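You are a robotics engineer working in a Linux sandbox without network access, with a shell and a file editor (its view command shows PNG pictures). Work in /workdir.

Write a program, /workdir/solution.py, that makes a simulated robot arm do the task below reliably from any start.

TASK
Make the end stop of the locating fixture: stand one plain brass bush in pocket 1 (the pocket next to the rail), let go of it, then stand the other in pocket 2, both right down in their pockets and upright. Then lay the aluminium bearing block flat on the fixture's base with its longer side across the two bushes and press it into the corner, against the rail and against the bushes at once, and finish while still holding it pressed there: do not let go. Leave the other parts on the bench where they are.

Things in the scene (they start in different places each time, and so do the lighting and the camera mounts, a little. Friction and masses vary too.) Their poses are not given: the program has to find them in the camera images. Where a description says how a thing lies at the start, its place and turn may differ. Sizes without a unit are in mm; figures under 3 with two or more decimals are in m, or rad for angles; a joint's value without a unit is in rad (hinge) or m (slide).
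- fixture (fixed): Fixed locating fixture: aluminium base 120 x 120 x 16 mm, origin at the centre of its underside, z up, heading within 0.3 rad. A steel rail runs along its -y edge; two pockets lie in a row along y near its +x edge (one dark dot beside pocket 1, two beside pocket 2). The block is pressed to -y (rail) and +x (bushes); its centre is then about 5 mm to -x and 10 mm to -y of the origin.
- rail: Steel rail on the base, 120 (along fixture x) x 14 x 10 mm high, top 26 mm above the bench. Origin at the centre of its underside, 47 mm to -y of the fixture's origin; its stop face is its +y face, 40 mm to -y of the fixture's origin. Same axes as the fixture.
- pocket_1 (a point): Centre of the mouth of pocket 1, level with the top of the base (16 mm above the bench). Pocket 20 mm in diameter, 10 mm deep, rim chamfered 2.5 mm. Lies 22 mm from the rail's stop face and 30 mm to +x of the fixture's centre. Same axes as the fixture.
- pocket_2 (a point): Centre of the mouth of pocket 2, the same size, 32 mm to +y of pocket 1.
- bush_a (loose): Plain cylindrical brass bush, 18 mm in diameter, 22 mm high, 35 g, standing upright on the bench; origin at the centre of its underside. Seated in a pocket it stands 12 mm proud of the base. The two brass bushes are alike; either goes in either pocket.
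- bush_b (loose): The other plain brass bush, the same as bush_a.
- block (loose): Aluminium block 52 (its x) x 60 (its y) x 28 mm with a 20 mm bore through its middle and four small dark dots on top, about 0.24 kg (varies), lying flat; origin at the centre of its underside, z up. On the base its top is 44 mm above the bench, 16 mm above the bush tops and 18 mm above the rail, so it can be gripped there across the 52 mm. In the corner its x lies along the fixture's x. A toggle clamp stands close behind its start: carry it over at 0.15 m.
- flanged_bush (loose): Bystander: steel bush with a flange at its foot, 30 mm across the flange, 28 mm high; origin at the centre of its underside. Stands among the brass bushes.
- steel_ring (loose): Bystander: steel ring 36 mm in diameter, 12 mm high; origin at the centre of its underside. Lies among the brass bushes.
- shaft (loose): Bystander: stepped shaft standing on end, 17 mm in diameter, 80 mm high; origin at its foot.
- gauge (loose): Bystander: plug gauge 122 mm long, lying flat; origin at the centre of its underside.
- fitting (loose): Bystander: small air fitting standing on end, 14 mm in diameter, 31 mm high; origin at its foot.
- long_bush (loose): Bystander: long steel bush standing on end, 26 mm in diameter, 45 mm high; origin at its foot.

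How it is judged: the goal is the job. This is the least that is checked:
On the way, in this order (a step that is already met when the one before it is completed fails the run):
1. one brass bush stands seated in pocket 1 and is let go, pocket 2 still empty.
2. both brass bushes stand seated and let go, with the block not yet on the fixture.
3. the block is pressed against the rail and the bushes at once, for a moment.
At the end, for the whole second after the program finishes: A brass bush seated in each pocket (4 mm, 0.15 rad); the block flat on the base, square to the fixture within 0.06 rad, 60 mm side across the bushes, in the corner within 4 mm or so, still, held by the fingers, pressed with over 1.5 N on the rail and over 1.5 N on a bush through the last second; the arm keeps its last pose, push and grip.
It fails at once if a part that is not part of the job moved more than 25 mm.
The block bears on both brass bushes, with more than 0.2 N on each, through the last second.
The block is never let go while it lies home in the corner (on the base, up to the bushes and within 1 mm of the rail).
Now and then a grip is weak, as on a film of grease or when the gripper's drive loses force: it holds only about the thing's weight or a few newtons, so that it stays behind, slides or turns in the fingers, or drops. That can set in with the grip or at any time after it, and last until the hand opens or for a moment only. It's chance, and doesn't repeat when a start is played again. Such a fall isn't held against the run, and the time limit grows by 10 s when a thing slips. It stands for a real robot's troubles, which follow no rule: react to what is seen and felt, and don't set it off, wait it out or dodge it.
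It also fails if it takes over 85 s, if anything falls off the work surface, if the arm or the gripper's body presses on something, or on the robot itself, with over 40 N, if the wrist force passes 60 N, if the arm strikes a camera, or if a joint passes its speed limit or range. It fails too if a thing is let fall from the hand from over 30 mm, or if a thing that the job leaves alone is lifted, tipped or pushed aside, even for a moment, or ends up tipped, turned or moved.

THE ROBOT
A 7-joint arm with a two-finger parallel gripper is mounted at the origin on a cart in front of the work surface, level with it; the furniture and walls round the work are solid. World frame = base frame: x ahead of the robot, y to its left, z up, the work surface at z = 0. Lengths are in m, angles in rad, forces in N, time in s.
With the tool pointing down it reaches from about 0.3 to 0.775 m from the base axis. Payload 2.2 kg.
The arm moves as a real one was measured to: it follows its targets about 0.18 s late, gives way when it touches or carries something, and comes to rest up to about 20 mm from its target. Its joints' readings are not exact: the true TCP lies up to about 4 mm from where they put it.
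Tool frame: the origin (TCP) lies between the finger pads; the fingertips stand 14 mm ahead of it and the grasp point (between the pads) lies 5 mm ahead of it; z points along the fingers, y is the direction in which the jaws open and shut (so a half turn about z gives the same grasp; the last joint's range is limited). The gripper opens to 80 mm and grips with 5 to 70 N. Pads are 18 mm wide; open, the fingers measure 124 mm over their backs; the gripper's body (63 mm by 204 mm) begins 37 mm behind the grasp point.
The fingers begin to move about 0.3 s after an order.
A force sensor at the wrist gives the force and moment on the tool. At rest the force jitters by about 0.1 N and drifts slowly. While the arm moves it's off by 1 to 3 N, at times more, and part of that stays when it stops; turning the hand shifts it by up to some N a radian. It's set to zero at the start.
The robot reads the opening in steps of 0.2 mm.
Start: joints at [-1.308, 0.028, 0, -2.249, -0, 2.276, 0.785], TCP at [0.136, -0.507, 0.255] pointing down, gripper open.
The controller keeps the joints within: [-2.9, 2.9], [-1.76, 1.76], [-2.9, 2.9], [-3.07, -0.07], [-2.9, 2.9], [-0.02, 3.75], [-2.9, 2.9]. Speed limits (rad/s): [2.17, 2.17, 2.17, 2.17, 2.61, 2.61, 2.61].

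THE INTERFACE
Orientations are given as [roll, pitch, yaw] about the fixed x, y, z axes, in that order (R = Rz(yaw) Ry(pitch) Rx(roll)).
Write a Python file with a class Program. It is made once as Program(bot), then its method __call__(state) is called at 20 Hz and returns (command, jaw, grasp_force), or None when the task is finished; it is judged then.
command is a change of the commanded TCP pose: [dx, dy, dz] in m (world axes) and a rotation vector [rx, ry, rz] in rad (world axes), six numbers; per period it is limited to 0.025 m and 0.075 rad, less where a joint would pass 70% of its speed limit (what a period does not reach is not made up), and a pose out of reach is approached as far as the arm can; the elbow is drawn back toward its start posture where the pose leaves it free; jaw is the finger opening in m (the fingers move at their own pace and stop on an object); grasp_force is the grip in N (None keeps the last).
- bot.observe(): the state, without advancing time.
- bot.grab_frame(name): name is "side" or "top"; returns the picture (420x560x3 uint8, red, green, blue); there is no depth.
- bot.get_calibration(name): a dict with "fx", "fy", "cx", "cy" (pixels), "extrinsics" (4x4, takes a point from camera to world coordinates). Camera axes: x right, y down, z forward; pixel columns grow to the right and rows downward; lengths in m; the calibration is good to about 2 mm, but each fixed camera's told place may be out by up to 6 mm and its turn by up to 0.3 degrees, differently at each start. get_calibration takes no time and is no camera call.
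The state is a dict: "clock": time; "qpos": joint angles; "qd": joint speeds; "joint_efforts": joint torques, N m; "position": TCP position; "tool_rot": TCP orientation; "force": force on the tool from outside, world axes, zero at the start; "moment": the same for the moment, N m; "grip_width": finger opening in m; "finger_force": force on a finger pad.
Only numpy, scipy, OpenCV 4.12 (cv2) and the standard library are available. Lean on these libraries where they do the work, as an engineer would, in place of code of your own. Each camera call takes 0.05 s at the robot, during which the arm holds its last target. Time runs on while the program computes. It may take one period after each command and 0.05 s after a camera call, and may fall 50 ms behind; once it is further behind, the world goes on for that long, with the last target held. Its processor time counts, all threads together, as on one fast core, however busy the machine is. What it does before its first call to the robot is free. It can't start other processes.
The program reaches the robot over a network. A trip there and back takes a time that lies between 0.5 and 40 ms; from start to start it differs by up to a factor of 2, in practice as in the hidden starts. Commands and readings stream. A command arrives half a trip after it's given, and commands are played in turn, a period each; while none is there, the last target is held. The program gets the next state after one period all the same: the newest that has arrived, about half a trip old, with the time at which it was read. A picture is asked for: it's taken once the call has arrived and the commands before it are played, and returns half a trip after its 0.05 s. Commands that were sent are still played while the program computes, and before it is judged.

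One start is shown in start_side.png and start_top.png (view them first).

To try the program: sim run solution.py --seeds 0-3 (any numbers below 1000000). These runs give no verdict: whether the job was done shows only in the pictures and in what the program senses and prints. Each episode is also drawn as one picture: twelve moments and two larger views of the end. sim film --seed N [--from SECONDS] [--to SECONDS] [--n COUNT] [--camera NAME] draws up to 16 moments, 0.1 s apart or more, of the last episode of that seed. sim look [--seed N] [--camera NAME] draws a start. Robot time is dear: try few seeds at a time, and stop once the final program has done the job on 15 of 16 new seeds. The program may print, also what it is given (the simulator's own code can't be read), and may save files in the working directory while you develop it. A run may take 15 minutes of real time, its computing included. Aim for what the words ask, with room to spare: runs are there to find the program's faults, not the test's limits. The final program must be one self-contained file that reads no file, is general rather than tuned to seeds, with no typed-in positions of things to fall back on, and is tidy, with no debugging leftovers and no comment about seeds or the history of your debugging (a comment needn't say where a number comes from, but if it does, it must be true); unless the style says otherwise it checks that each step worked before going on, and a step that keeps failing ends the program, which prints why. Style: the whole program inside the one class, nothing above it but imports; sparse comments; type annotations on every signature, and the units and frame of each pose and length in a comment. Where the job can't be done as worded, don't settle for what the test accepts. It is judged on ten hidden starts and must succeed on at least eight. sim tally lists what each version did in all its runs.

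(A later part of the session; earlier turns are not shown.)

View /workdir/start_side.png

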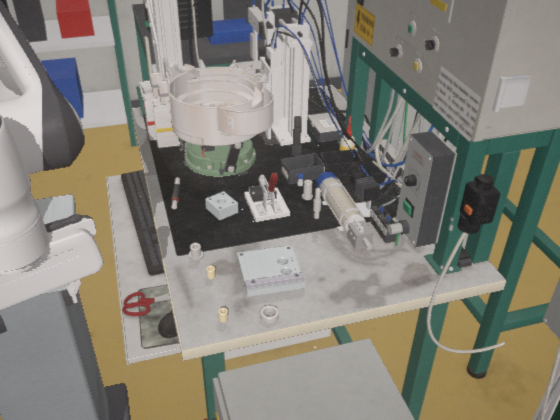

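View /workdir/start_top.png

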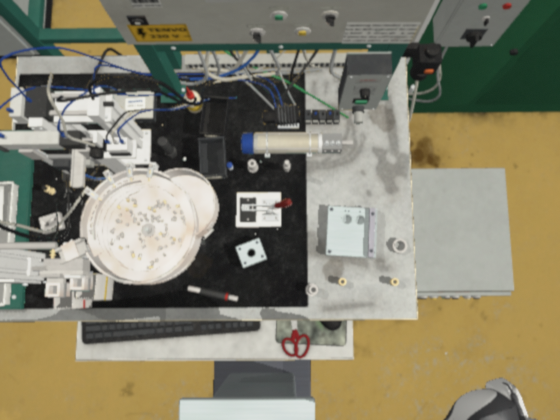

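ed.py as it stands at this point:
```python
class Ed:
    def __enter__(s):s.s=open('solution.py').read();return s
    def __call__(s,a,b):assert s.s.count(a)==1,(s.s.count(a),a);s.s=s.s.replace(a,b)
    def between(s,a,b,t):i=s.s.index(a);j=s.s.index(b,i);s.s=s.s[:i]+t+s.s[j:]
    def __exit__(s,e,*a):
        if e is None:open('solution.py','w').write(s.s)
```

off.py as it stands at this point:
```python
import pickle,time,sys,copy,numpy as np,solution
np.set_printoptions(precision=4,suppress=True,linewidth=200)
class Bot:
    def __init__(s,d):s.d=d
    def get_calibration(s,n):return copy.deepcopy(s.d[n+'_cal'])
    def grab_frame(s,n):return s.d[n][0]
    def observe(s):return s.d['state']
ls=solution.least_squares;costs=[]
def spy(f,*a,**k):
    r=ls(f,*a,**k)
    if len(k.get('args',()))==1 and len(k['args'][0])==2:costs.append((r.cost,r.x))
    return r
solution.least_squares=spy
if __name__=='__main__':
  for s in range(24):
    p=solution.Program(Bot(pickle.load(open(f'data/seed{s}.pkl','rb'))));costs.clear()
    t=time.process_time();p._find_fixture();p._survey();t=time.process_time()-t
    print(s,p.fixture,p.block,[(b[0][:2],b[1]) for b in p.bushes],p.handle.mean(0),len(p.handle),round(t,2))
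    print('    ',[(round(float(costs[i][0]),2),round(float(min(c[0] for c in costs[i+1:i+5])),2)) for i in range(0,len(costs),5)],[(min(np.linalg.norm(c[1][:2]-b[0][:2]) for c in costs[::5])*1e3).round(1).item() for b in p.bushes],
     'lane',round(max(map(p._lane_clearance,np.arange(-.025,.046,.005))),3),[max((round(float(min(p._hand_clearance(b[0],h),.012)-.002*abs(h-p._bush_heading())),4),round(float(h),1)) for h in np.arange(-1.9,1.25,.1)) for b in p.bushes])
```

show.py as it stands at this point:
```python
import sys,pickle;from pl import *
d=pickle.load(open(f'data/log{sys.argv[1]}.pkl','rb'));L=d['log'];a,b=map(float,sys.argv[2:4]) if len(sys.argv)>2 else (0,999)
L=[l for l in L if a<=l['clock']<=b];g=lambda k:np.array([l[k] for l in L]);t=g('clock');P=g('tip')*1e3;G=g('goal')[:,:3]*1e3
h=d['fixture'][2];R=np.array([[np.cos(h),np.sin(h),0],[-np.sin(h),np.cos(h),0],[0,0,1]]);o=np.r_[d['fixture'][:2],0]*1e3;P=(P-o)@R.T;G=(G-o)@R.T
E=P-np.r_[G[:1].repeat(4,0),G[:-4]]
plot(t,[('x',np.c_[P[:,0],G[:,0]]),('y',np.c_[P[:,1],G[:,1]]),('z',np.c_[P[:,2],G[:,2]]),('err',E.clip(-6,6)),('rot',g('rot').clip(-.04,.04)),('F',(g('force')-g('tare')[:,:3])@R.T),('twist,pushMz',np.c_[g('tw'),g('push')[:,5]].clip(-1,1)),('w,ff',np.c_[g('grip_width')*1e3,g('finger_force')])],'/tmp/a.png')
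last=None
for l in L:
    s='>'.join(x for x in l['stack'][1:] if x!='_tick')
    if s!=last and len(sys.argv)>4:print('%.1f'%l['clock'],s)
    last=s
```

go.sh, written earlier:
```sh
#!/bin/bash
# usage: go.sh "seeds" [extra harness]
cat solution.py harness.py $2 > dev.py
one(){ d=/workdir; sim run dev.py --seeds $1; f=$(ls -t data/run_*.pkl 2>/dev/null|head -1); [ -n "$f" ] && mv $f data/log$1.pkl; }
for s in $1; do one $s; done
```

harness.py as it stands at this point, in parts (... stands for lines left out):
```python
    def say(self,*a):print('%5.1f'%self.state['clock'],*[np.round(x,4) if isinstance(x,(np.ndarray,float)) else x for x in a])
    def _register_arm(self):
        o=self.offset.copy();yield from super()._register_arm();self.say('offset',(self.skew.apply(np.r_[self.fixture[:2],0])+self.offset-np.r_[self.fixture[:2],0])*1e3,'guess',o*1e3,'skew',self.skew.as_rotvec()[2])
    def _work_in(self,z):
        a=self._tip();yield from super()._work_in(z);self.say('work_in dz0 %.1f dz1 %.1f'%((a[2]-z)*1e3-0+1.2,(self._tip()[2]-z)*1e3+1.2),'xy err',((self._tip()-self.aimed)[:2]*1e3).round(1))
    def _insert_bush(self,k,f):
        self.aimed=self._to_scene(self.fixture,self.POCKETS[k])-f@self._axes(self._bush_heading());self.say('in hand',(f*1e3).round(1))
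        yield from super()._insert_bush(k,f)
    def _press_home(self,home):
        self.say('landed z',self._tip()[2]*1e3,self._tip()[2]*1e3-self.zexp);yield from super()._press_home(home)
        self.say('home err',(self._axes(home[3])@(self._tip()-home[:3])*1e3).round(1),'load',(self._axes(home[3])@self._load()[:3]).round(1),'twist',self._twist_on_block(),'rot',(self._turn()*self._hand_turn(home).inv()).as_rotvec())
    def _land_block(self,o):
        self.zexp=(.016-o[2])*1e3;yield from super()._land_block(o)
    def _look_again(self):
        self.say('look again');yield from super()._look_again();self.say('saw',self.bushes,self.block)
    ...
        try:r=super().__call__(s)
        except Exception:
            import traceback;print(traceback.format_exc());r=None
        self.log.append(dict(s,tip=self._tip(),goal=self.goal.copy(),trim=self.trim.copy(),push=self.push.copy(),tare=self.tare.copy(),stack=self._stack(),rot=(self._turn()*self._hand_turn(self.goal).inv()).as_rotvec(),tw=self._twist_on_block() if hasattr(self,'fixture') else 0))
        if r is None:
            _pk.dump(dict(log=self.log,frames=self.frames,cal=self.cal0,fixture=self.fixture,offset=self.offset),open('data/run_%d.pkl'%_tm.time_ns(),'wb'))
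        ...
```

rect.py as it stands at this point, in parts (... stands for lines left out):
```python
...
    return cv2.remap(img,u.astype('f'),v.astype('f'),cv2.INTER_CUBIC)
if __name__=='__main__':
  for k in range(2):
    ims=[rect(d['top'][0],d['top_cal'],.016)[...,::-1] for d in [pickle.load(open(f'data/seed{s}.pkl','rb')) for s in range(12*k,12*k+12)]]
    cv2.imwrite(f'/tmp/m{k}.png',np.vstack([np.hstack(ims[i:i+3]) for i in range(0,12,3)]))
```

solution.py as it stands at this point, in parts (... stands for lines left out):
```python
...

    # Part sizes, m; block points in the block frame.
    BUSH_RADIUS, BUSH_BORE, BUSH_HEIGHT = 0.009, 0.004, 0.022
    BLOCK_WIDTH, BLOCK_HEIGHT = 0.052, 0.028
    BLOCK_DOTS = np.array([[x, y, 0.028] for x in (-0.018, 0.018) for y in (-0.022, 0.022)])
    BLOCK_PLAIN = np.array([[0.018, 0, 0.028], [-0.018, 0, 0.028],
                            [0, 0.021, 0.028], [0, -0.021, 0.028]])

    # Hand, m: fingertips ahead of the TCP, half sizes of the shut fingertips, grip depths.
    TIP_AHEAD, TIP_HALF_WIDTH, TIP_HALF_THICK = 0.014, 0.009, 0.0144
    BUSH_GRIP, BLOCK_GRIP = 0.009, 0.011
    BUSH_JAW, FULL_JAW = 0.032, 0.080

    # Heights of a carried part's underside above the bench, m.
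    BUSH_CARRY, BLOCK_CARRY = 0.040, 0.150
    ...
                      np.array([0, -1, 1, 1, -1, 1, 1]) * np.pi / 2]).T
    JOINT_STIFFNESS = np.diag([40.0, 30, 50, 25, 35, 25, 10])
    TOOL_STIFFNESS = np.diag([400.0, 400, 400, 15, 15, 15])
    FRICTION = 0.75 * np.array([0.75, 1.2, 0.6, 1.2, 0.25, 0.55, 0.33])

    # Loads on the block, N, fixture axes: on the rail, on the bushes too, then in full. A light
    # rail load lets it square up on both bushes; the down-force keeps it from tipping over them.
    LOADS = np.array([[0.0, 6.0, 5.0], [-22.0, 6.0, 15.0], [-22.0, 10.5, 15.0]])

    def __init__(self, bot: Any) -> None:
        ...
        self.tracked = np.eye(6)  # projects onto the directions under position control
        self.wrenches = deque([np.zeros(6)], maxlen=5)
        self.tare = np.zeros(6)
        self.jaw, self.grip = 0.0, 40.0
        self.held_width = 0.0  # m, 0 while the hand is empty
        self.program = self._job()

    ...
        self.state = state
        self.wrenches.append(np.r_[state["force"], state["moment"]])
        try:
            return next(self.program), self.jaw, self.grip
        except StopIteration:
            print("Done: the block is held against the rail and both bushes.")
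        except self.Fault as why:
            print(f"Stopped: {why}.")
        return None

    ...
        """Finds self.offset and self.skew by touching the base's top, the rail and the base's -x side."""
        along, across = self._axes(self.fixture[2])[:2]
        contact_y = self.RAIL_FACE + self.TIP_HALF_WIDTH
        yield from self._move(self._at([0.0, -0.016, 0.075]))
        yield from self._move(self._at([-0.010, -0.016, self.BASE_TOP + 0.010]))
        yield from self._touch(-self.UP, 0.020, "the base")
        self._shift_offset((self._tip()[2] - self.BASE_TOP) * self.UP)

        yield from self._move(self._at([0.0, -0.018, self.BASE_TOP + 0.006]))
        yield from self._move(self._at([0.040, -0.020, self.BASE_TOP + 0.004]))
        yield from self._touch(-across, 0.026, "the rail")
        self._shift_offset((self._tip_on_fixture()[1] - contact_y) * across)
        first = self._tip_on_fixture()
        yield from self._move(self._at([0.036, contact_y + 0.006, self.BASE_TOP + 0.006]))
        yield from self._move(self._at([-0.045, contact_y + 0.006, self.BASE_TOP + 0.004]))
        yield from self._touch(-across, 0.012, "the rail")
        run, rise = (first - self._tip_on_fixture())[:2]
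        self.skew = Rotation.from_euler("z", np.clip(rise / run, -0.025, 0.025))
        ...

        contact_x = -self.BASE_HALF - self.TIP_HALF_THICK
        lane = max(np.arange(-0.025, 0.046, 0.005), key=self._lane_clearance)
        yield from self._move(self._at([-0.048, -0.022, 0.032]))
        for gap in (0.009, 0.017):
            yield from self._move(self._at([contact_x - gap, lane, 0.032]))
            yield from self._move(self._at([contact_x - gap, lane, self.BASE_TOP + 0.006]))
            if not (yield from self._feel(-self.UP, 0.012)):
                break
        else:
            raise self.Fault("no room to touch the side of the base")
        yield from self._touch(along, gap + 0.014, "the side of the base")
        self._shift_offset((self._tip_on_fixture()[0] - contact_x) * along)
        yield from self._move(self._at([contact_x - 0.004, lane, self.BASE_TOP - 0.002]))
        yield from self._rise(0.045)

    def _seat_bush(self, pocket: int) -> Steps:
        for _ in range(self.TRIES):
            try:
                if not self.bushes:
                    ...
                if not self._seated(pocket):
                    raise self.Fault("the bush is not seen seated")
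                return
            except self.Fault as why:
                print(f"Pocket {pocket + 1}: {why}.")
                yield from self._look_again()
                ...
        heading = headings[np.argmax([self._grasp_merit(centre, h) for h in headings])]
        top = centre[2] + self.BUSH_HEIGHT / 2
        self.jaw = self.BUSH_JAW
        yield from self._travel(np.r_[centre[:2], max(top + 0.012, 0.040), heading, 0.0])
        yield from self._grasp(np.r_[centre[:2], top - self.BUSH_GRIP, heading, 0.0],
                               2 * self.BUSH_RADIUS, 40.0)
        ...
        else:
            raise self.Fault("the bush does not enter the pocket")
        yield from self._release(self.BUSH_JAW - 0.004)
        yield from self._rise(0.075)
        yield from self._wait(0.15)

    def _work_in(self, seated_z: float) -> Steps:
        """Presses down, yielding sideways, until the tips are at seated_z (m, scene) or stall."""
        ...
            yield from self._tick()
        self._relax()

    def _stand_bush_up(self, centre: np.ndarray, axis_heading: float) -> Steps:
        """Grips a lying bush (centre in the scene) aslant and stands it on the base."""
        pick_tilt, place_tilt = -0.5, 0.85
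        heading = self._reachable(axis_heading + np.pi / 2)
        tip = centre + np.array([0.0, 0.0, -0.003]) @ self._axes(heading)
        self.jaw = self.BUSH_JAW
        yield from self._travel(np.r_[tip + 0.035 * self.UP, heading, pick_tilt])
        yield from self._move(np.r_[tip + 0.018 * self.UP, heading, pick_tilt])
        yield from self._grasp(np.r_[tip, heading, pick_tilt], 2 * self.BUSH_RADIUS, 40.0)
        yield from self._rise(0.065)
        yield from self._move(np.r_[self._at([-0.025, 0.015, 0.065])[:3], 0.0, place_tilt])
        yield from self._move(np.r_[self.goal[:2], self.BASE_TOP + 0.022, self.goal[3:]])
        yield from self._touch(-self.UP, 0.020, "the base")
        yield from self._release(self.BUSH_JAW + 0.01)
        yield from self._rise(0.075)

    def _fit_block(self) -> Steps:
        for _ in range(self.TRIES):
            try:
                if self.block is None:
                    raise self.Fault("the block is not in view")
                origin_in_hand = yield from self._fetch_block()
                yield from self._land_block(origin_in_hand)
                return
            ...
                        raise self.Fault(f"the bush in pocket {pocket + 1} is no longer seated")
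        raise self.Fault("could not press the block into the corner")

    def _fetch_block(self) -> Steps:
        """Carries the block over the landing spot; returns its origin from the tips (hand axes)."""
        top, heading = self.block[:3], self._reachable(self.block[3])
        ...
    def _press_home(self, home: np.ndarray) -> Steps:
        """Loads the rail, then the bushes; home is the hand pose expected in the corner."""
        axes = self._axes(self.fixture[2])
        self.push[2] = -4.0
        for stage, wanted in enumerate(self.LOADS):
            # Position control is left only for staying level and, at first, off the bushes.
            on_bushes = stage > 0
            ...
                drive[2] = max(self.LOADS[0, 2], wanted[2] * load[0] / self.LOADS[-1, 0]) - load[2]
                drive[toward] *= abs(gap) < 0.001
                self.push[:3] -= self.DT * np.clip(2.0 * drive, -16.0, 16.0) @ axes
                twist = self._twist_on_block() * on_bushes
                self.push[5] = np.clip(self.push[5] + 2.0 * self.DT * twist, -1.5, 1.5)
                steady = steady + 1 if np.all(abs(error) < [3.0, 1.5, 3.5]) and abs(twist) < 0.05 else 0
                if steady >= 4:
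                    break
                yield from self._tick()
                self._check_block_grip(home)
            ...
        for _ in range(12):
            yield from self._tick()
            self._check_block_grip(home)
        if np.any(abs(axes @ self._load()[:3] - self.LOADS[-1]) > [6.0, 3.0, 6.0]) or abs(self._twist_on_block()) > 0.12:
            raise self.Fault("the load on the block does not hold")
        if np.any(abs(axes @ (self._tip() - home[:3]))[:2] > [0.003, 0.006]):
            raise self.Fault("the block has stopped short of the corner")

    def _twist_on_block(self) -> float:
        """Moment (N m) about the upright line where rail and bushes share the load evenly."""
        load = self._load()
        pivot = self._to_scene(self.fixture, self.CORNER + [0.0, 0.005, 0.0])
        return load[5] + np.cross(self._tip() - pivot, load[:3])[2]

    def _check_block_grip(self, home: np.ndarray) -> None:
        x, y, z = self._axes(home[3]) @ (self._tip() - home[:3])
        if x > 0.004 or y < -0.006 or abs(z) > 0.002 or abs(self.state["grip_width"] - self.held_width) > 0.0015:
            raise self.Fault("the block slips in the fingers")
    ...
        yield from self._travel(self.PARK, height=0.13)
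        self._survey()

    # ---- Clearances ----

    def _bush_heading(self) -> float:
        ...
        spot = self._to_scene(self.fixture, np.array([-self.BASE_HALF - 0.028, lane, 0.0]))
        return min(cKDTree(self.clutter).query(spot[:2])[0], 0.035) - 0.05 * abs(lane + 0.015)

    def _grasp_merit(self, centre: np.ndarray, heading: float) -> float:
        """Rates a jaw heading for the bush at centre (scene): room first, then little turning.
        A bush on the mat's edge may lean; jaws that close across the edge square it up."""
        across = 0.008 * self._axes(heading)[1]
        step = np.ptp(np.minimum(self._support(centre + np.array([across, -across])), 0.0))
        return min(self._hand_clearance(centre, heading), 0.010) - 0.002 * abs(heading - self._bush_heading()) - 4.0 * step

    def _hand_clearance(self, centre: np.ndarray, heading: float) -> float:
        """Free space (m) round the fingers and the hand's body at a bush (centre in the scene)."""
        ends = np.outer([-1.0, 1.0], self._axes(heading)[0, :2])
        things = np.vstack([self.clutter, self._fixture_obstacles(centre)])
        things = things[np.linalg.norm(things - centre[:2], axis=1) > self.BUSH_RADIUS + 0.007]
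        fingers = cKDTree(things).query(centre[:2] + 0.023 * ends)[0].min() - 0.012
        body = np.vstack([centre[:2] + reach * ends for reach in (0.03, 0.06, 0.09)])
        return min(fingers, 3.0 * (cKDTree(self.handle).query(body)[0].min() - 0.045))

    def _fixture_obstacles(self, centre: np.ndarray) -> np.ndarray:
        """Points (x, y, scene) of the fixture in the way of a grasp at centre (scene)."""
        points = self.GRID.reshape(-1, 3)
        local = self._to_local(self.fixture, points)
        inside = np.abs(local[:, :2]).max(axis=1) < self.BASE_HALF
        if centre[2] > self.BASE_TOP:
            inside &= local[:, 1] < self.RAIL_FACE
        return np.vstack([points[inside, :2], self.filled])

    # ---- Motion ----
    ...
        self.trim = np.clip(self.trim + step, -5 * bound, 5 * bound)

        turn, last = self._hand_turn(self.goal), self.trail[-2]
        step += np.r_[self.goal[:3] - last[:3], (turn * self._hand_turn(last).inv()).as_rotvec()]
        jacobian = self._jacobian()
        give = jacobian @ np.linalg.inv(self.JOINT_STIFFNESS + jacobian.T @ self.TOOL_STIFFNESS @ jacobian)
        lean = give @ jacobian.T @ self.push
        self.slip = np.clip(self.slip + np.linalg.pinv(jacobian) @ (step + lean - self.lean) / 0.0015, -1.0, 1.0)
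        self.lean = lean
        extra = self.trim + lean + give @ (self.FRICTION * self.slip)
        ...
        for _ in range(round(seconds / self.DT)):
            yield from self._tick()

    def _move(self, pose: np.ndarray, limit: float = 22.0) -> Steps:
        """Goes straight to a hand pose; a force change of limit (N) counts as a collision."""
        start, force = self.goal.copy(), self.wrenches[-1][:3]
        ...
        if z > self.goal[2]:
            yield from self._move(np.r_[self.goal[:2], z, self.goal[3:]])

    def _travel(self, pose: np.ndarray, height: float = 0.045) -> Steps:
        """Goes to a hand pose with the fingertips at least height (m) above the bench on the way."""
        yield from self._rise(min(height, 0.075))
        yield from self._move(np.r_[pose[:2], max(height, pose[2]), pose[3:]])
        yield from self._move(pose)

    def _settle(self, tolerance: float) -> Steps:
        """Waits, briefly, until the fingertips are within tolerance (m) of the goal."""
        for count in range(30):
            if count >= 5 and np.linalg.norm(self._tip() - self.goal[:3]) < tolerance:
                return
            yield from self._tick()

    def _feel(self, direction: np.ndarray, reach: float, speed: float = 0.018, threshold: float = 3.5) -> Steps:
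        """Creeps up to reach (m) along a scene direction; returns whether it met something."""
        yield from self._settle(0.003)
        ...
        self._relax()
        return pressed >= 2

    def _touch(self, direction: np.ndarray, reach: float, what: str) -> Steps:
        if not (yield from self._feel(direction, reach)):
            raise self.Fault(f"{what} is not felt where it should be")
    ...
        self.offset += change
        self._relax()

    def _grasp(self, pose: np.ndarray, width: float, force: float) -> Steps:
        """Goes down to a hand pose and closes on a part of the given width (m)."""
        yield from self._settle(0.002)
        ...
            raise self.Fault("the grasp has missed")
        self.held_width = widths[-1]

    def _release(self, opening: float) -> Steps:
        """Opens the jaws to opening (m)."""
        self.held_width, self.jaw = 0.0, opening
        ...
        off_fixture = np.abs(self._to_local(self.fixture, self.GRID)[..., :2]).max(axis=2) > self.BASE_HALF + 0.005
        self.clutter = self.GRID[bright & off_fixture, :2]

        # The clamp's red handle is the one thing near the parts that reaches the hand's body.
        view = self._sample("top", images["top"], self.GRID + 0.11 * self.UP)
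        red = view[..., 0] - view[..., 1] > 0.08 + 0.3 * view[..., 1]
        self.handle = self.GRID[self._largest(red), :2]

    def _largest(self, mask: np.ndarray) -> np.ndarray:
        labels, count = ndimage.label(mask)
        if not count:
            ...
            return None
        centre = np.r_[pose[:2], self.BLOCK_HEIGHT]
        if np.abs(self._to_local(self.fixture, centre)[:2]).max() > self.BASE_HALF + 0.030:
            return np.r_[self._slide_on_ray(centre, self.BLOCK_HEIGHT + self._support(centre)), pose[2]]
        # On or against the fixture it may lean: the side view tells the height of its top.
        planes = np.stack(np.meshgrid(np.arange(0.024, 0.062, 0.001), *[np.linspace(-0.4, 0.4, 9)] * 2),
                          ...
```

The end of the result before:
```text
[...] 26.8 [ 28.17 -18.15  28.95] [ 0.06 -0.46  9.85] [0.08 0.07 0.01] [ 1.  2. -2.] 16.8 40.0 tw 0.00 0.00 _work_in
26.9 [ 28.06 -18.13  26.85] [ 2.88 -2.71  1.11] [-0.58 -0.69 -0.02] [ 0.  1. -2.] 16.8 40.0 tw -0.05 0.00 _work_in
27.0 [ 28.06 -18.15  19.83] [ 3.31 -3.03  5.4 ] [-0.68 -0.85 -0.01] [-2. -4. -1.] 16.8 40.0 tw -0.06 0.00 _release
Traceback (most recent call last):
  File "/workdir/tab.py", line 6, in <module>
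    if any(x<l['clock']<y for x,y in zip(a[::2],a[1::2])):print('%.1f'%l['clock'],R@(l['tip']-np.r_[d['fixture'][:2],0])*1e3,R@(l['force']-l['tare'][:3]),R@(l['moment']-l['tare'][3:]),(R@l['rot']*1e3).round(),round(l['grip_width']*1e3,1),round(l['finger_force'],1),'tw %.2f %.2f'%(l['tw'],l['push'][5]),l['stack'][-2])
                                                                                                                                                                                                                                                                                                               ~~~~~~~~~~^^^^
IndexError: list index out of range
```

```bash
cd /workdir; python3 - <<'E'
from ed import Ed
with Ed() as r:
    r("FRICTION = 0.75 * np.array([0.75, 1.2, 0.6, 1.2, 0.25, 0.55, 0.33])","FRICTION = 0.85 * np.array([0.65, 1.15, 0.6, 1.3, 0.25, 0.77, 0.42])")
    r("[[0.0, 6.0, 5.0], [-22.0, 6.0, 15.0], [-22.0, 10.5, 15.0]]","[[0.0, 6.0, 5.0], [-26.0, 6.0, 17.0], [-26.0, 10.5, 17.0]]")
    r("    BUSH_GRIP, BLOCK_GRIP = 0.009, 0.011\n    BUSH_JAW, FULL_JAW = 0.032, 0.080\n",
      "    BODY_HALF = np.array([0.103, 0.032])  # along and across the jaw axis\n    BUSH_GRIP, BLOCK_GRIP = 0.009, 0.010\n    BUSH_JAW, FULL_JAW = 0.032, 0.080\n")
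    r("    BLOCK_WIDTH, BLOCK_HEIGHT = 0.052, 0.028\n","    BLOCK_SIDES, BLOCK_HEIGHT = (0.052, 0.060), 0.028\n    CLAMP_LENGTH, CLAMP_HALF_THICK = 0.12, 0.009\n")
    r("    PARK = ","    RETREAT = np.array([-0.03, -0.035, 0.0, 0.0, 0.0])  # from the block's start, out from under the bowl\n    PARK = ")
    r.between("        yield from self._move(self._at([0.0, -0.016, 0.075]))","        self._shift_offset((self._tip()[2]",'''        yield from self._move(self._at([0.005, -0.014, 0.065]), self._at([0.005, -0.014, self.BASE_TOP + 0.010]))
        yield from self._touch(-self.UP, 0.020, "the base")
''')
    r.between("        yield from self._move(self._at([0.0, -0.018, self.BASE_TOP + 0.006]))","        yield from self._touch(-across, 0.026",'''        yield from self._move(self._at([0.007, -0.015, self.BASE_TOP + 0.006]),
                              self._at([0.045, -0.020, self.BASE_TOP + 0.005]))
''')
    r.between("        yield from self._move(self._at([0.036,","        yield from self._touch(-across, 0.012",'''        yield from self._move(self._at([0.042, contact_y + 0.006, self.BASE_TOP + 0.006]),
                              self._at([-0.045, contact_y + 0.006, self.BASE_TOP + 0.005]))
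''')
    r.between("        yield from self._move(self._at([-0.048,","    def _seat_bush",'''        for gap in (0.009, 0.017):
            yield from self._move(self.goal + np.r_[0.005 * across + 0.013 * self.UP, 0.0, 0.0],
                                  self._at([contact_x - gap, lane, 0.033]),
                                  self._at([contact_x - gap, lane, self.BASE_TOP + 0.004]))
            if not (yield from self._feel(-self.UP, 0.008)):
                break
        else:
            raise self.Fault("no room to touch the side of the base")
        yield from self._touch(along, gap + 0.014, "the side of the base")
        self._shift_offset((self._tip_on_fixture()[0] - contact_x) * along)
        yield from self._move(self._at([contact_x - 0.004, lane, self.BASE_TOP]),
                              self._at([contact_x - 0.004, lane, 0.045]))

''')
    r.between('        yield from self._travel(np.r_[centre[:2], max(top','    def _stand_bush_up','''        yield from self._travel(np.r_[centre[:2], top + 0.012, heading, 0.0])
        tip = yield from self._lift(np.r_[centre[:2], top - self.BUSH_GRIP, heading, 0.0],
                                    2 * self.BUSH_RADIUS, self.BUSH_CARRY)
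        return self._axes(heading) @ (centre - self.BUSH_HEIGHT / 2 * self.UP - tip) * [0, 1, 1]

    def _insert_bush(self, pocket: int, foot_in_hand: np.ndarray) -> Steps:
        """Puts the held bush down in its pocket and lets go; foot_in_hand is in m, hand axes."""
        heading = self._bush_heading()
        mouth = self._to_scene(self.fixture, self.POCKETS[pocket]) - foot_in_hand @ self._axes(heading)
        depth = self.BASE_TOP - self.POCKET_FLOOR
        yield from self._travel(np.r_[mouth + 0.014 * self.UP, heading, 0.0], height=self.BUSH_CARRY - foot_in_hand[2])
        yield from self._feel(-self.UP, 0.014 + depth + 0.001, speed=0.022, aimed=True)
        yield from self._work_in(mouth[2] - depth + 0.001, mouth[2] - 0.005)
        yield from self._release(self.BUSH_JAW - 0.004)
        yield from self._rise(0.075)
        yield from self._wait(0.1)

    def _work_in(self, seated_z: float, entered_z: float) -> Steps:
        """Presses down in a growing spiral until the bush is in; heights of the tips, m, scene."""
        self.tracked = np.diag([0.0, 0, 0, 1, 1, 1])
        self.push[2] = -3.0
        centre, heights = self.goal[:2].copy(), deque(maxlen=8)
        for count in range(80):
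            z = self._tip()[2]
            heights.append(z)
            if z < seated_z or (z < entered_z and len(heights) == heights.maxlen and heights[0] - z < 0.0002):
                self._relax()
                return
            self.push[2] = np.clip(self.push[2] - 2.5 * self.DT * (9.0 - self._load()[2]), -13.0, 0.0)
            if z < entered_z:
                self.goal[:2] = self._tip()[:2]
            else:
                self.goal[:2] = centre + (0.001 + 0.00009 * count) * self._axes(0.3 * count)[0, :2]
            yield from self._tick()
        raise self.Fault("the bush does not enter the pocket")

''')
    r.between("        yield from self._travel(np.r_[tip + 0.035","        yield from self._touch(-self.UP, 0.020, \"the base\")\n        yield from self._release(self.BUSH_JAW + 0.01)",'''        yield from self._travel(np.r_[tip + 0.020 * self.UP, heading, pick_tilt], height=0.055)
        yield from self._lift(np.r_[tip, heading, pick_tilt], 2 * self.BUSH_RADIUS, 0.045)
        spot = self._at([-0.025, 0.015, self.BASE_TOP + 0.022])[:3]
        yield from self._travel(np.r_[spot, 0.0, place_tilt], height=0.06)
''')
    r("        yield from self._rise(0.075)\n\n    def _fit_block","\n    def _fit_block")
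    r.between("                origin_in_hand = yield from self._fetch_block()","            except self.Fault as why:\n                print(f\"Block",'''                side = max((0, 1), key=self._block_grasp_merit)
                origin_in_hand = yield from self._fetch_block(side)
                yield from self._land_block(side, origin_in_hand)
                return
''')
    r.between("    def _fetch_block","    def _press_home",'''    def _fetch_block(self, side: int) -> Steps:
        """Grips the block across BLOCK_SIDES[side] and carries it over the landing spot;
        returns its origin from the tips (m, hand axes)."""
        top, heading = self.block[:3], self.block[3] - side * np.pi / 2
        grasp = np.r_[top - self.BLOCK_GRIP * self.UP, heading, 0.0]
        above = np.r_[top + 0.009 * self.UP, heading, 0.0]
        far = np.linalg.norm(top[:2] - self.fixture[:2]) > 0.12
        self.jaw = self.FULL_JAW
        yield from self._travel(above + far * self.RETREAT, height=above[2] + 0.008)
        yield from self._move(above)
        self.jaw = self.BLOCK_SIDES[side] + 0.016
        tip = yield from self._lift(grasp, self.BLOCK_SIDES[side], 0.024)
        origin = self._axes(heading) @ (top - self.BLOCK_HEIGHT * self.UP - tip) * [0, 1, 1]
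        landing = self._block_pose(self.LANDING, side, origin)
        out = self.goal + far * (self.RETREAT + [0, 0, 0.025, 0, 0])
        z = max((self.BLOCK_CARRY if far else self.BUSH_CARRY) - origin[2], out[2])
        yield from self._move(out, np.r_[out[:2], z, out[3:]], np.r_[landing[:2], z, landing[3:]],
                              landing + [0, 0, 0.018, 0, 0])
        return origin

    def _land_block(self, side: int, origin_in_hand: np.ndarray) -> Steps:
        """Sets the block on the base and presses it home, gripping it afresh if it slips."""
        landing = self._block_pose(self.LANDING, side, origin_in_hand)
        yield from self._feel(-self.UP, 0.021, speed=0.022, threshold=4.0)
        shift = abs(self._tip()[2] - landing[2])
        if shift > 0.006:
            raise self.Fault("the block has turned or slid in the fingers")
        firm = shift < 0.0015
        for _ in range(self.TRIES - 1):
            if not firm:
                origin_in_hand = yield from self._regrip_block(side)
            home = self._block_pose(self.CORNER, side, origin_in_hand)
            home[2] = self._tip()[2]
            try:
                yield from self._press_home(home)
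                return
            except self.Fault as why:
                print(f"Pressing: {why}.")
                firm = False
                yield from self._leave_corner(side)
        raise self.Fault("the block does not stay pressed")

    def _leave_corner(self, side: int) -> Steps:
        """Drags the block clear with the flat of a finger, so that it is never let go at home."""
        self._relax()
        self.held_width = 0.0
        clear = self._block_pose(self.LANDING + [-0.003, 0.002, 0.0], side, self._block_origin())
        yield from self._move(clear, limit=45.0)
        yield from self._settle(0.003)
        yield from self._release(self.BLOCK_SIDES[side] + 0.014)

    def _regrip_block(self, side: int) -> Steps:
        """Grips the block anew on the base; returns its origin from the tips (m, hand axes)."""
        yield from self._release(self.BLOCK_SIDES[side] + 0.014)
        pose = self._block_pose(self.LANDING, side, self._block_origin())
        pad = self._axes(pose[3])[1]
        pose[:3] += pad * (pad @ (self._at(self.CORNER) - self._at(self.LANDING))[:3]) / 2
        yield from self._grasp(pose, self.BLOCK_SIDES[side])
        return np.array([0.0, 0.0, self.BASE_TOP - self._tip()[2]])

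    def _block_origin(self) -> np.ndarray:
        """The block's origin from the tips when it is gripped as planned, m, hand axes."""
        return (self.BLOCK_GRIP - self.BLOCK_HEIGHT) * self.UP

    def _block_pose(self, point: np.ndarray, side: int, origin_in_hand: np.ndarray) -> np.ndarray:
        """Hand pose that holds the block square to the fixture, its origin at point (fixture frame)."""
        heading = self.fixture[2] - side * np.pi / 2
        return np.r_[self._to_scene(self.fixture, point) - origin_in_hand @ self._axes(heading), heading, 0.0]

''')
    r("        self.push[2] = -4.0\n","        self.push[2] = -4.0\n")
    r("""                twist = self._twist_on_block() * on_bushes
                self.push[5] = np.clip(self.push[5] + 2.0 * self.DT * twist, -1.5, 1.5)
                steady = steady + 1 if np.all(abs(error) < [3.0, 1.5, 3.5]) and abs(twist) < 0.05 else 0
                if steady >= 4:
""","""                twist = self._twist_on_block() * (stage == 1)
                self.push[5] = np.clip(self.push[5] + 3.5 * self.DT * twist, -1.8, 1.8)
                steady = steady + 1 if np.all(abs(error) < [3.0, 1.5, 3.5]) and abs(twist) < 0.035 else 0
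                if steady >= 3:
""")
    r.between("        if np.any(abs(axes @ self._load()[:3] - self.LOADS[-1])","    def _twist_on_block",'''        if np.any(abs(axes @ self._load()[:3] - self.LOADS[-1]) > [6.0, 3.0, 6.0]) or abs(self._twist_on_block()) > 0.14:
            raise self.Fault("the load on the block does not hold")
        if not self._grip_is_firm():
            raise self.Fault("the grip has gone weak")
        if np.any(abs(self._axes(home[3]) @ (self._tip() - home[:3]))[:2] > [0.003, 0.009]):
            raise self.Fault("the block is not in the corner")

''')
    r("[0.0, 0.005, 0.0])","[0.0, 0.006, 0.0])")
    r.between("        x, y, z = self._axes(home[3])","    # ---- Clearances",'''        axes, miss = self._axes(self.fixture[2]), self._tip() - home[:3]
        overrun = max(axes[0] @ miss, -axes[1] @ miss)
        if overrun > 0.009 or abs(miss[2]) > 0.0018 or abs(self.state["grip_width"] - self.held_width) > 0.0015:
            raise self.Fault("the block slips in the fingers")

    def _look_again(self) -> Steps:
        """Sets down whatever is still held, clears the view and surveys the bench anew."""
        self._relax()
        try:
            if self.held_width:
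                if np.linalg.norm(self._tip_on_fixture()[:2] - self.LANDING[:2]) > 0.02:
                    spot = self._at(self.LANDING + 0.032 * self.UP)[:3]
                    yield from self._travel(np.r_[spot, self.goal[3], 0.0], height=0.06)
                yield from self._feel(-self.UP, max(self._tip()[2] - self.BASE_TOP - 0.006, 0.0), speed=0.025)
                yield from self._release(self.held_width + 0.014)
        except self.Fault as why:
            print(f"Setting down: {why}.")
            if self.held_width:
                raise
        z = max(self.goal[2], self._support(self.goal[:3]) + self.BLOCK_HEIGHT + 0.012)
        yield from self._move(np.r_[self.goal[:2], z, self.goal[3:]], self.PARK)
        self._survey()

''')
    r.between("    def _grasp_merit","    def _fixture_obstacles",'''    def _grasp_merit(self, centre: np.ndarray, heading: float) -> float:
        """Rates a jaw heading for the bush at centre (scene): room first, then little turning.
        A bush on the mat's edge may lean; jaws that close across the edge square it up."""
        along, across = self._axes(heading)[:2]
        things = np.vstack([self.clutter, self._fixture_obstacles(centre)])
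        things = things[np.linalg.norm(things - centre[:2], axis=1) > self.BUSH_RADIUS + 0.007]
        fingers = cKDTree(things).query(centre[:2] + np.outer([-0.023, 0.023], along[:2]))[0].min() - 0.012
        body = 3.0 * (self._clamp_clearance(np.r_[centre, heading]) - 0.006)
        step = np.ptp(np.minimum(self._support(centre + np.outer([-0.008, 0.008], across)), 0.0))
        return min(fingers, body, 0.010) - 0.002 * abs(heading - self._bush_heading()) - 4.0 * step

    def _block_grasp_merit(self, side: int) -> float:
        """Rates gripping across BLOCK_SIDES[side]: the short side, unless the clamp is in the way."""
        start = self._clamp_clearance(np.r_[self.block[:3], self.block[3] - side * np.pi / 2])
        end = self._clamp_clearance(self._block_pose(self.LANDING, side, self._block_origin()))
        return min(start, end + 0.008, 0.002) - 0.001 * side

    def _clamp_clearance(self, pose: np.ndarray) -> float:
        """Gap (m) in plan between the toggle clamp and the hand's body at a hand pose."""
        outside = np.abs(self._to_local(pose[[0, 1, 3]], self.clamp)[:, :2]) - self.BODY_HALF
        gaps = np.linalg.norm(np.maximum(outside, 0.0), axis=1) + np.minimum(outside.max(axis=1), 0.0)
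        return gaps.min() - self.CLAMP_HALF_THICK

''')
    r.between("        # The clamp's red handle","    def _largest",'''        # The clamp is the one thing near the parts that reaches the hand's body. Its lever
        # runs along +y from the tip of its red handle.
        view = self._sample("top", images["top"], self.GRID + 0.11 * self.UP)
        handle = self.GRID[self._largest(view[..., 0] - view[..., 1] > 0.08 + 0.3 * view[..., 1])]
        end = np.array([handle[:, 0].mean(), handle[:, 1].min(), 0.0])
        self.clamp = np.linspace(end, end + [0.0, self.CLAMP_LENGTH, 0.0], 25)

''')
    r('''        step += np.r_[self.goal[:3] - last[:3], (turn * self._hand_turn(last).inv()).as_rotvec()]
''','''        step += 3.0 * np.r_[self.goal[:3] - last[:3], (turn * self._hand_turn(last).inv()).as_rotvec()]
''')
    r("/ 0.0015, -1.0, 1.0)","/ 0.002, -1.0, 1.0)")
    r.between("    def _move(","    def _rise",'''    def _move(self, *poses: np.ndarray, limit: float = 22.0) -> Steps:
        """Goes through hand poses, rounding the corners; a force change of limit (N) is a collision."""
        start, force = self.goal.copy(), self.wrenches[-1][:3]
        legs = np.diff([start, *poses], axis=0)
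        legs = legs[np.abs(legs).max(axis=1) > 1e-6]
        if not len(legs):
            return
        distance, angle = np.linalg.norm(legs[:, :3], axis=1), np.linalg.norm(legs[:, 3:], axis=1)
        spans = np.max([distance / 0.22, (distance / 0.09) ** 0.4, angle / 0.75, np.sqrt(angle / 0.8)], axis=0)
        begins = np.r_[0.0, np.cumsum(spans[:-1] - 0.35 * np.minimum(spans[:-1], spans[1:]))]
        for t in np.arange(self.DT, begins[-1] + spans[-1] + self.DT, self.DT):
            u = np.clip((t - begins) / spans, 0.0, 1.0)
            self.goal = start + u ** 3 * (10 - 15 * u + 6 * u * u) @ legs
            yield from self._tick()
            turned = np.linalg.norm((self.goal - start)[3:])
            if np.linalg.norm(self.wrenches[-1][:3] - force) > limit + 5.0 * turned:
                self._relax()
                raise self.Fault("the hand has run into something")

''')
    r("self.goal = start + u ** 3 * (10 - 15 * u + 6 * u * u) @ legs","self.goal = start + (u ** 3 * (10 - 15 * u + 6 * u * u)) @ legs")
    r.between("    def _travel(","    def _settle",'''    def _travel(self, pose: np.ndarray, height: float = 0.045) -> Steps:
        """Goes to a hand pose round the clamp, the fingertips at least at height (m, scene) on the way."""
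        start = np.r_[self.goal[:2], max(height, self.goal[2]), self.goal[3:]]
        end = np.r_[pose[:2], max(height, pose[2]), pose[3:]]
        room = min(self._clamp_clearance(start), self._clamp_clearance(end), 0.018) - 0.002
        for swerve in np.arange(0.0, 0.13, 0.03):
            route = [start, (start + end) / 2 - swerve * np.array([1.0, 0.5, 0, 0, 0]), end] if swerve else [start, end]
            path = np.vstack([np.linspace(a, b, 12) for a, b in zip(route, route[1:])])
            if min(map(self._clamp_clearance, path)) > room:
                break
        yield from self._move(*route, pose)

''')
    r.between("    def _feel(","    def _touch",'''    def _feel(self, direction: np.ndarray, reach: float, speed: float = 0.02,
              threshold: float = 3.0, aimed: bool = False) -> Steps:
        """Creeps up to reach (m) along a scene direction and returns whether it met something.
        If aimed, it slows down while the tips are off their line."""
        self.tracked[:3, :3] = np.eye(3) - np.outer(direction, direction)
        yield from self._wait(0.25)
        self.tare = np.mean(list(self.wrenches)[-2:], axis=0)
        end = direction @ self.goal[:3] + reach
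        pressed = 0
        for _ in range(160):
            if pressed >= 2 or direction @ self._tip() > end:
                self._relax()
                return pressed >= 2
            off_line = np.linalg.norm(self.tracked[:3, :3] @ (self._tip() - self.goal[:3]))
            pace = np.clip(1.6 - off_line / 0.0012, 0.2, 1.0) if aimed else 1.0
            self.goal[:3] += pace * speed * self.DT * direction
            yield from self._tick()
            pressed = pressed + 1 if direction @ (self.tare - self.wrenches[-1])[:3] > threshold else 0
        raise self.Fault("the arm does not follow")

''')
    r.between("    def _grasp(","    def _release",'''    def _grasp(self, pose: np.ndarray, width: float) -> Steps:
        """Goes down to a hand pose and closes on a part of the given width (m)."""
        yield from self._settle(0.0025)
        for _ in range(30):
            if self.state["grip_width"] > self.jaw - 0.002:
                break
            yield from self._tick()
        yield from self._move(pose, limit=10.0)
        yield from self._wait(0.3)
        if self._tip()[2] > pose[2] + 0.004:
            raise self.Fault("the fingers do not get down beside the part")
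        self.jaw = 0.0
        widths = deque(maxlen=3)
        for count in range(40):
            yield from self._tick()
            widths.append(self.state["grip_width"])
            if count > 9 and np.ptp(widths) < 0.0005:
                break
        if abs(widths[-1] - width) > 0.003:
            yield from self._release(width + 0.014)
            raise self.Fault("the grasp has missed")
        self.held_width = widths[-1]

    def _lift(self, pose: np.ndarray, width: float, height: float) -> Steps:
        """Grasps at a hand pose and lifts by height (m), putting the part back for a fresh grip
        if the fingers lose force; returns where the tips closed (m, scene)."""
        for _ in range(self.TRIES):
            yield from self._grasp(pose, width)
            tip = self._tip()
            yield from self._rise(pose[2] + height)
            if self._grip_is_firm():
                break
            print("The grip is weak: putting the part back.")
            yield from self._move(pose, limit=30.0)
            yield from self._wait(0.2)
            yield from self._release(width + 0.014)
        else:
            raise self.Fault("the grip stays weak")
        return tip

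    def _grip_is_firm(self) -> bool:
        return self.state["finger_force"] > 0.8 * self.GRIP_FORCE

''')
    r("self.jaw, self.grip = 0.0, 40.0","self.jaw = 0.0  # m")
    r("self.jaw, self.grip\n","self.jaw, self.GRIP_FORCE\n")
    r("    TRIES = 4\n","    TRIES = 4\n    GRIP_FORCE = 65.0  # N\n")
    r("return np.r_[self._slide_on_ray(centre, self.BLOCK_HEIGHT + self._support(centre)), pose[2]]","return np.r_[self._slide_on_ray(centre, self.BLOCK_HEIGHT + self._support(centre)), pose[2]]")
E
python3 - <<'E'
s=open('/workdir/harness.py').read()
s=s.replace("def _work_in(self,z):","def _work_in(self,z,e):").replace("super()._work_in(z);","super()._work_in(z,e);").replace("a=self._tip();","a=self._tip();t0=self.state['clock'];")
s=s.replace("'xy err',((self._tip()-self.aimed)[:2]*1e3).round(1))","'xy0',((a-self.aimed)[:2]*1e3).round(1),'xy1',((self._tip()-self.aimed)[:2]*1e3).round(1),'%.1fs'%(self.state['clock']-t0))").replace("1.2","1.0")
s=s.replace("def _land_block(self,o):","def _land_block(self,side,o):").replace("super()._land_block(o)","self.say('side',side) or super()._land_block(side,o)")
s=s.replace("push=self.push.copy(),","push=self.push.copy(),sent=np.r_[self.sent[0],self.sent[1].as_rotvec()],slip=self.slip.copy(),")
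s=s.replace("(self._axes(home[3])@(self._tip()-home[:3])","(self._axes(self.fixture[2])@(self._tip()-home[:3])").replace("(self._axes(home[3])@self._load()","(self._axes(self.fixture[2])@self._load()")
s=s.replace("            _pk.dump","""            w=[l for l in self.log if .01<l['grip_width']<.062 and 2<l['finger_force']<50 and ('_grasp' not in l['stack']) and '_release' not in l['stack']]
            if w:print('weak at',[(round(l['clock'],1),round(l['finger_force'])) for l in w[::8]])
            _pk.dump""")
open('/workdir/harness.py','w').write(s)
E
cat > v9.py <<'E'
from off import *
for s in range(24):
    p=solution.Program(Bot(pickle.load(open(f'data/seed{s}.pkl','rb'))));p._find_fixture();p._survey()
    print(s,p.block,p.clamp[0],[round(p._clamp_clearance(np.r_[p.block[:3],p.block[3]-k*np.pi/2])*1e3) for k in(0,1)],[round(p._clamp_clearance(p._block_pose(p.LANDING,k,p._block_origin()))*1e3) for k in(0,1)],max((0,1),key=p._block_grasp_merit))
E
python3 v9.py;  ./go.sh "13 22"; python3 show.py 22 12 99
```

View /tmp/a.png

```text
0 [ 0.4867 -0.0542  0.028   0.2482] [ 0.6003 -0.107   0.    ] [-3, 56] [140, 69] 1
1 [ 0.4745 -0.0644  0.028  -0.0445] [ 0.5925 -0.101   0.    ] [5, 73] [60, -3] 0
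2 [ 0.4569 -0.0584  0.028  -0.7354] [ 0.6019 -0.105   0.    ] [38, 43] [110, 40] 0
3 [ 0.4797 -0.0435  0.028  -0.2118] [ 0.5965 -0.111   0.    ] [1, 62] [78, 8] 1
4 [ 0.4439 -0.0354  0.028  -0.1519] [ 0.5903 -0.105   0.    ] [31, 96] [109, 38] 0
5 [ 0.4732 -0.0527  0.028  -0.2999] [ 0.5954 -0.107   0.    ] [5, 56] [75, 5] 0
6 [ 0.445   0.0166  0.028  -0.2371] [ 0.5974 -0.107   0.    ] [37, 108] [170, 99] 0
7 [ 0.4566 -0.04    0.028   0.0119] [ 0.5977 -0.107   0.    ] [29, 99] [96, 25] 0
8 [ 0.4607  0.0085  0.028  -0.15  ] [ 0.596 -0.109  0.   ] [21, 92] [45, 1] 0
9 [0.4575 0.0187 0.028  0.6336] [ 0.6045 -0.105   0.    ] [50, 51] [158, 87] 0
10 [ 0.4888 -0.0546  0.028   0.4335] [ 0.5967 -0.105   0.    ] [-8, 36] [150, 79] 1
11 [ 0.4727 -0.0114  0.028   0.4939] [ 0.5892 -0.109   0.    ] [2, 31] [46, -18] 0
12 [ 0.4199 -0.075   0.028  -0.2934] [ 0.5965 -0.103   0.    ] [60, 107] [59, -12] 0
13 [ 0.4521 -0.0096  0.028  -0.379 ] [ 0.6003 -0.105   0.    ] [32, 88] [91, 24] 0
14 [ 0.4704 -0.0156  0.028   0.2534] [ 0.5945 -0.101   0.    ] [7, 59] [89, 18] 0
15 [ 0.449   0.0075  0.028  -0.1316] [ 0.5973 -0.103   0.    ] [34, 105] [90, 19] 0
16 [ 0.4868 -0.027   0.028   0.5044] [ 0.594 -0.113  0.   ] [-7, 20] [91, 20] 1
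17 [ 0.4241 -0.018   0.028   0.1515] [ 0.5912 -0.103   0.    ] [51, 112] [116, 45] 0
18 [ 0.4415 -0.0539  0.028  -0.1837] [ 0.5978 -0.103   0.    ] [40, 100] [100, 29] 0
19 [ 0.4614 -0.0124  0.028   0.1072] [ 0.5996 -0.099   0.    ] [23, 87] [88, 31] 0
20 [ 0.4211 -0.0684  0.028   0.3917] [ 0.5945 -0.115   0.    ] [57, 102] [129, 73] 0
21 [ 0.4885 -0.0658  0.028  -0.4189] [ 0.604 -0.101  0.   ] [0, 35] [98, 27] 1
22 [ 0.4985 -0.01    0.028   0.0143] [ 0.5948 -0.109   0.    ] [-16, 54] [88, 46] 1
23 [ 0.4511 -0.0212  0.028  -0.114 ] [ 0.5973 -0.111   0.    ] [31, 101] [131, 60] 0
seed 13: ran (50.25 s, 0.38 s of it while the program computed)
  peaks (forces smoothed over 0.04 s; joint_speed as a share of its limit): {'wrist_N': 31.48, 'joint_speed': 0.43}
  printed:
     14.7 offset [-2.7833 -3.8564 -0.4906] guess [-3.1774 -0.0778  0.    ] skew -0.007
     18.7 in hand [ -0.    0.7 -13.5]
     22.0 work_in dz0 -0.6 dz1 -0.6 xy0 [ 0.1 -0.8] xy1 [ 0.1 -0.8] 0.0s
     27.8 in hand [ -0.    0.9 -13.8]
     31.4 work_in dz0 -0.7 dz1 -0.7 xy0 [ 0.2 -0.4] xy1 [ 0.2 -0.4] 0.0s
     41.6 side 0
     43.0 landed z 33.567 0.2438
     48.9 home err [ 1.  -4.9 -0.5] load [-25.8   9.8  16.8] twist -0.0096 rot [ 0.003   0.0005 -0.0141]
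    Done: the block is held against the rail and both bushes.
seed 13 drawn, picture: /workdir/pics/film_36_13.png
1 run
seed 22: ran (67.88 s, 0.65 s of it while the program computed)
  peaks (forces smoothed over 0.04 s; joint_speed as a share of its limit): {'wrist_N': 31.4, 'joint_speed': 0.58}
  printed:
     14.9 offset [ 2.9845  0.0928 -0.4896] guess [-0.08    2.4634  0.    ] skew -0.0009
     18.7 in hand [ -0.   -0.2 -12.7]
     22.1 work_in dz0 0.1 dz1 0.1 xy0 [ 0.3 -0.6] xy1 [ 0.3 -0.6] 0.0s
     28.4 in hand [ -0.    0.3 -13.9]
    Pocket 2: the bush does not enter the pocket.
     35.8 look again
     41.3 saw [(array([ 0.54340774, -0.24793296,  0.027     ]), None)] [ 0.4985 -0.01    0.028   0.0142]
     46.2 in hand [ -0.    0.4 -13.6]
     49.7 work_in dz0 -0.0 dz1 -0.0 xy0 [ 0.3 -0.3] xy1 [ 0.3 -0.3] 0.0s
     60.0 side 1
     61.5 landed z 34.1664 0.4226
     66.6 home err [2.4 0.  0.3] load [-25.6  10.   17.2] twist 0.0173 rot [ 0.0031  0.0006 -0.0072]
    Done: the block is held against the rail and both bushes.
seed 22 drawn, picture: /workdir/pics/film_37_22.png
1 run
```

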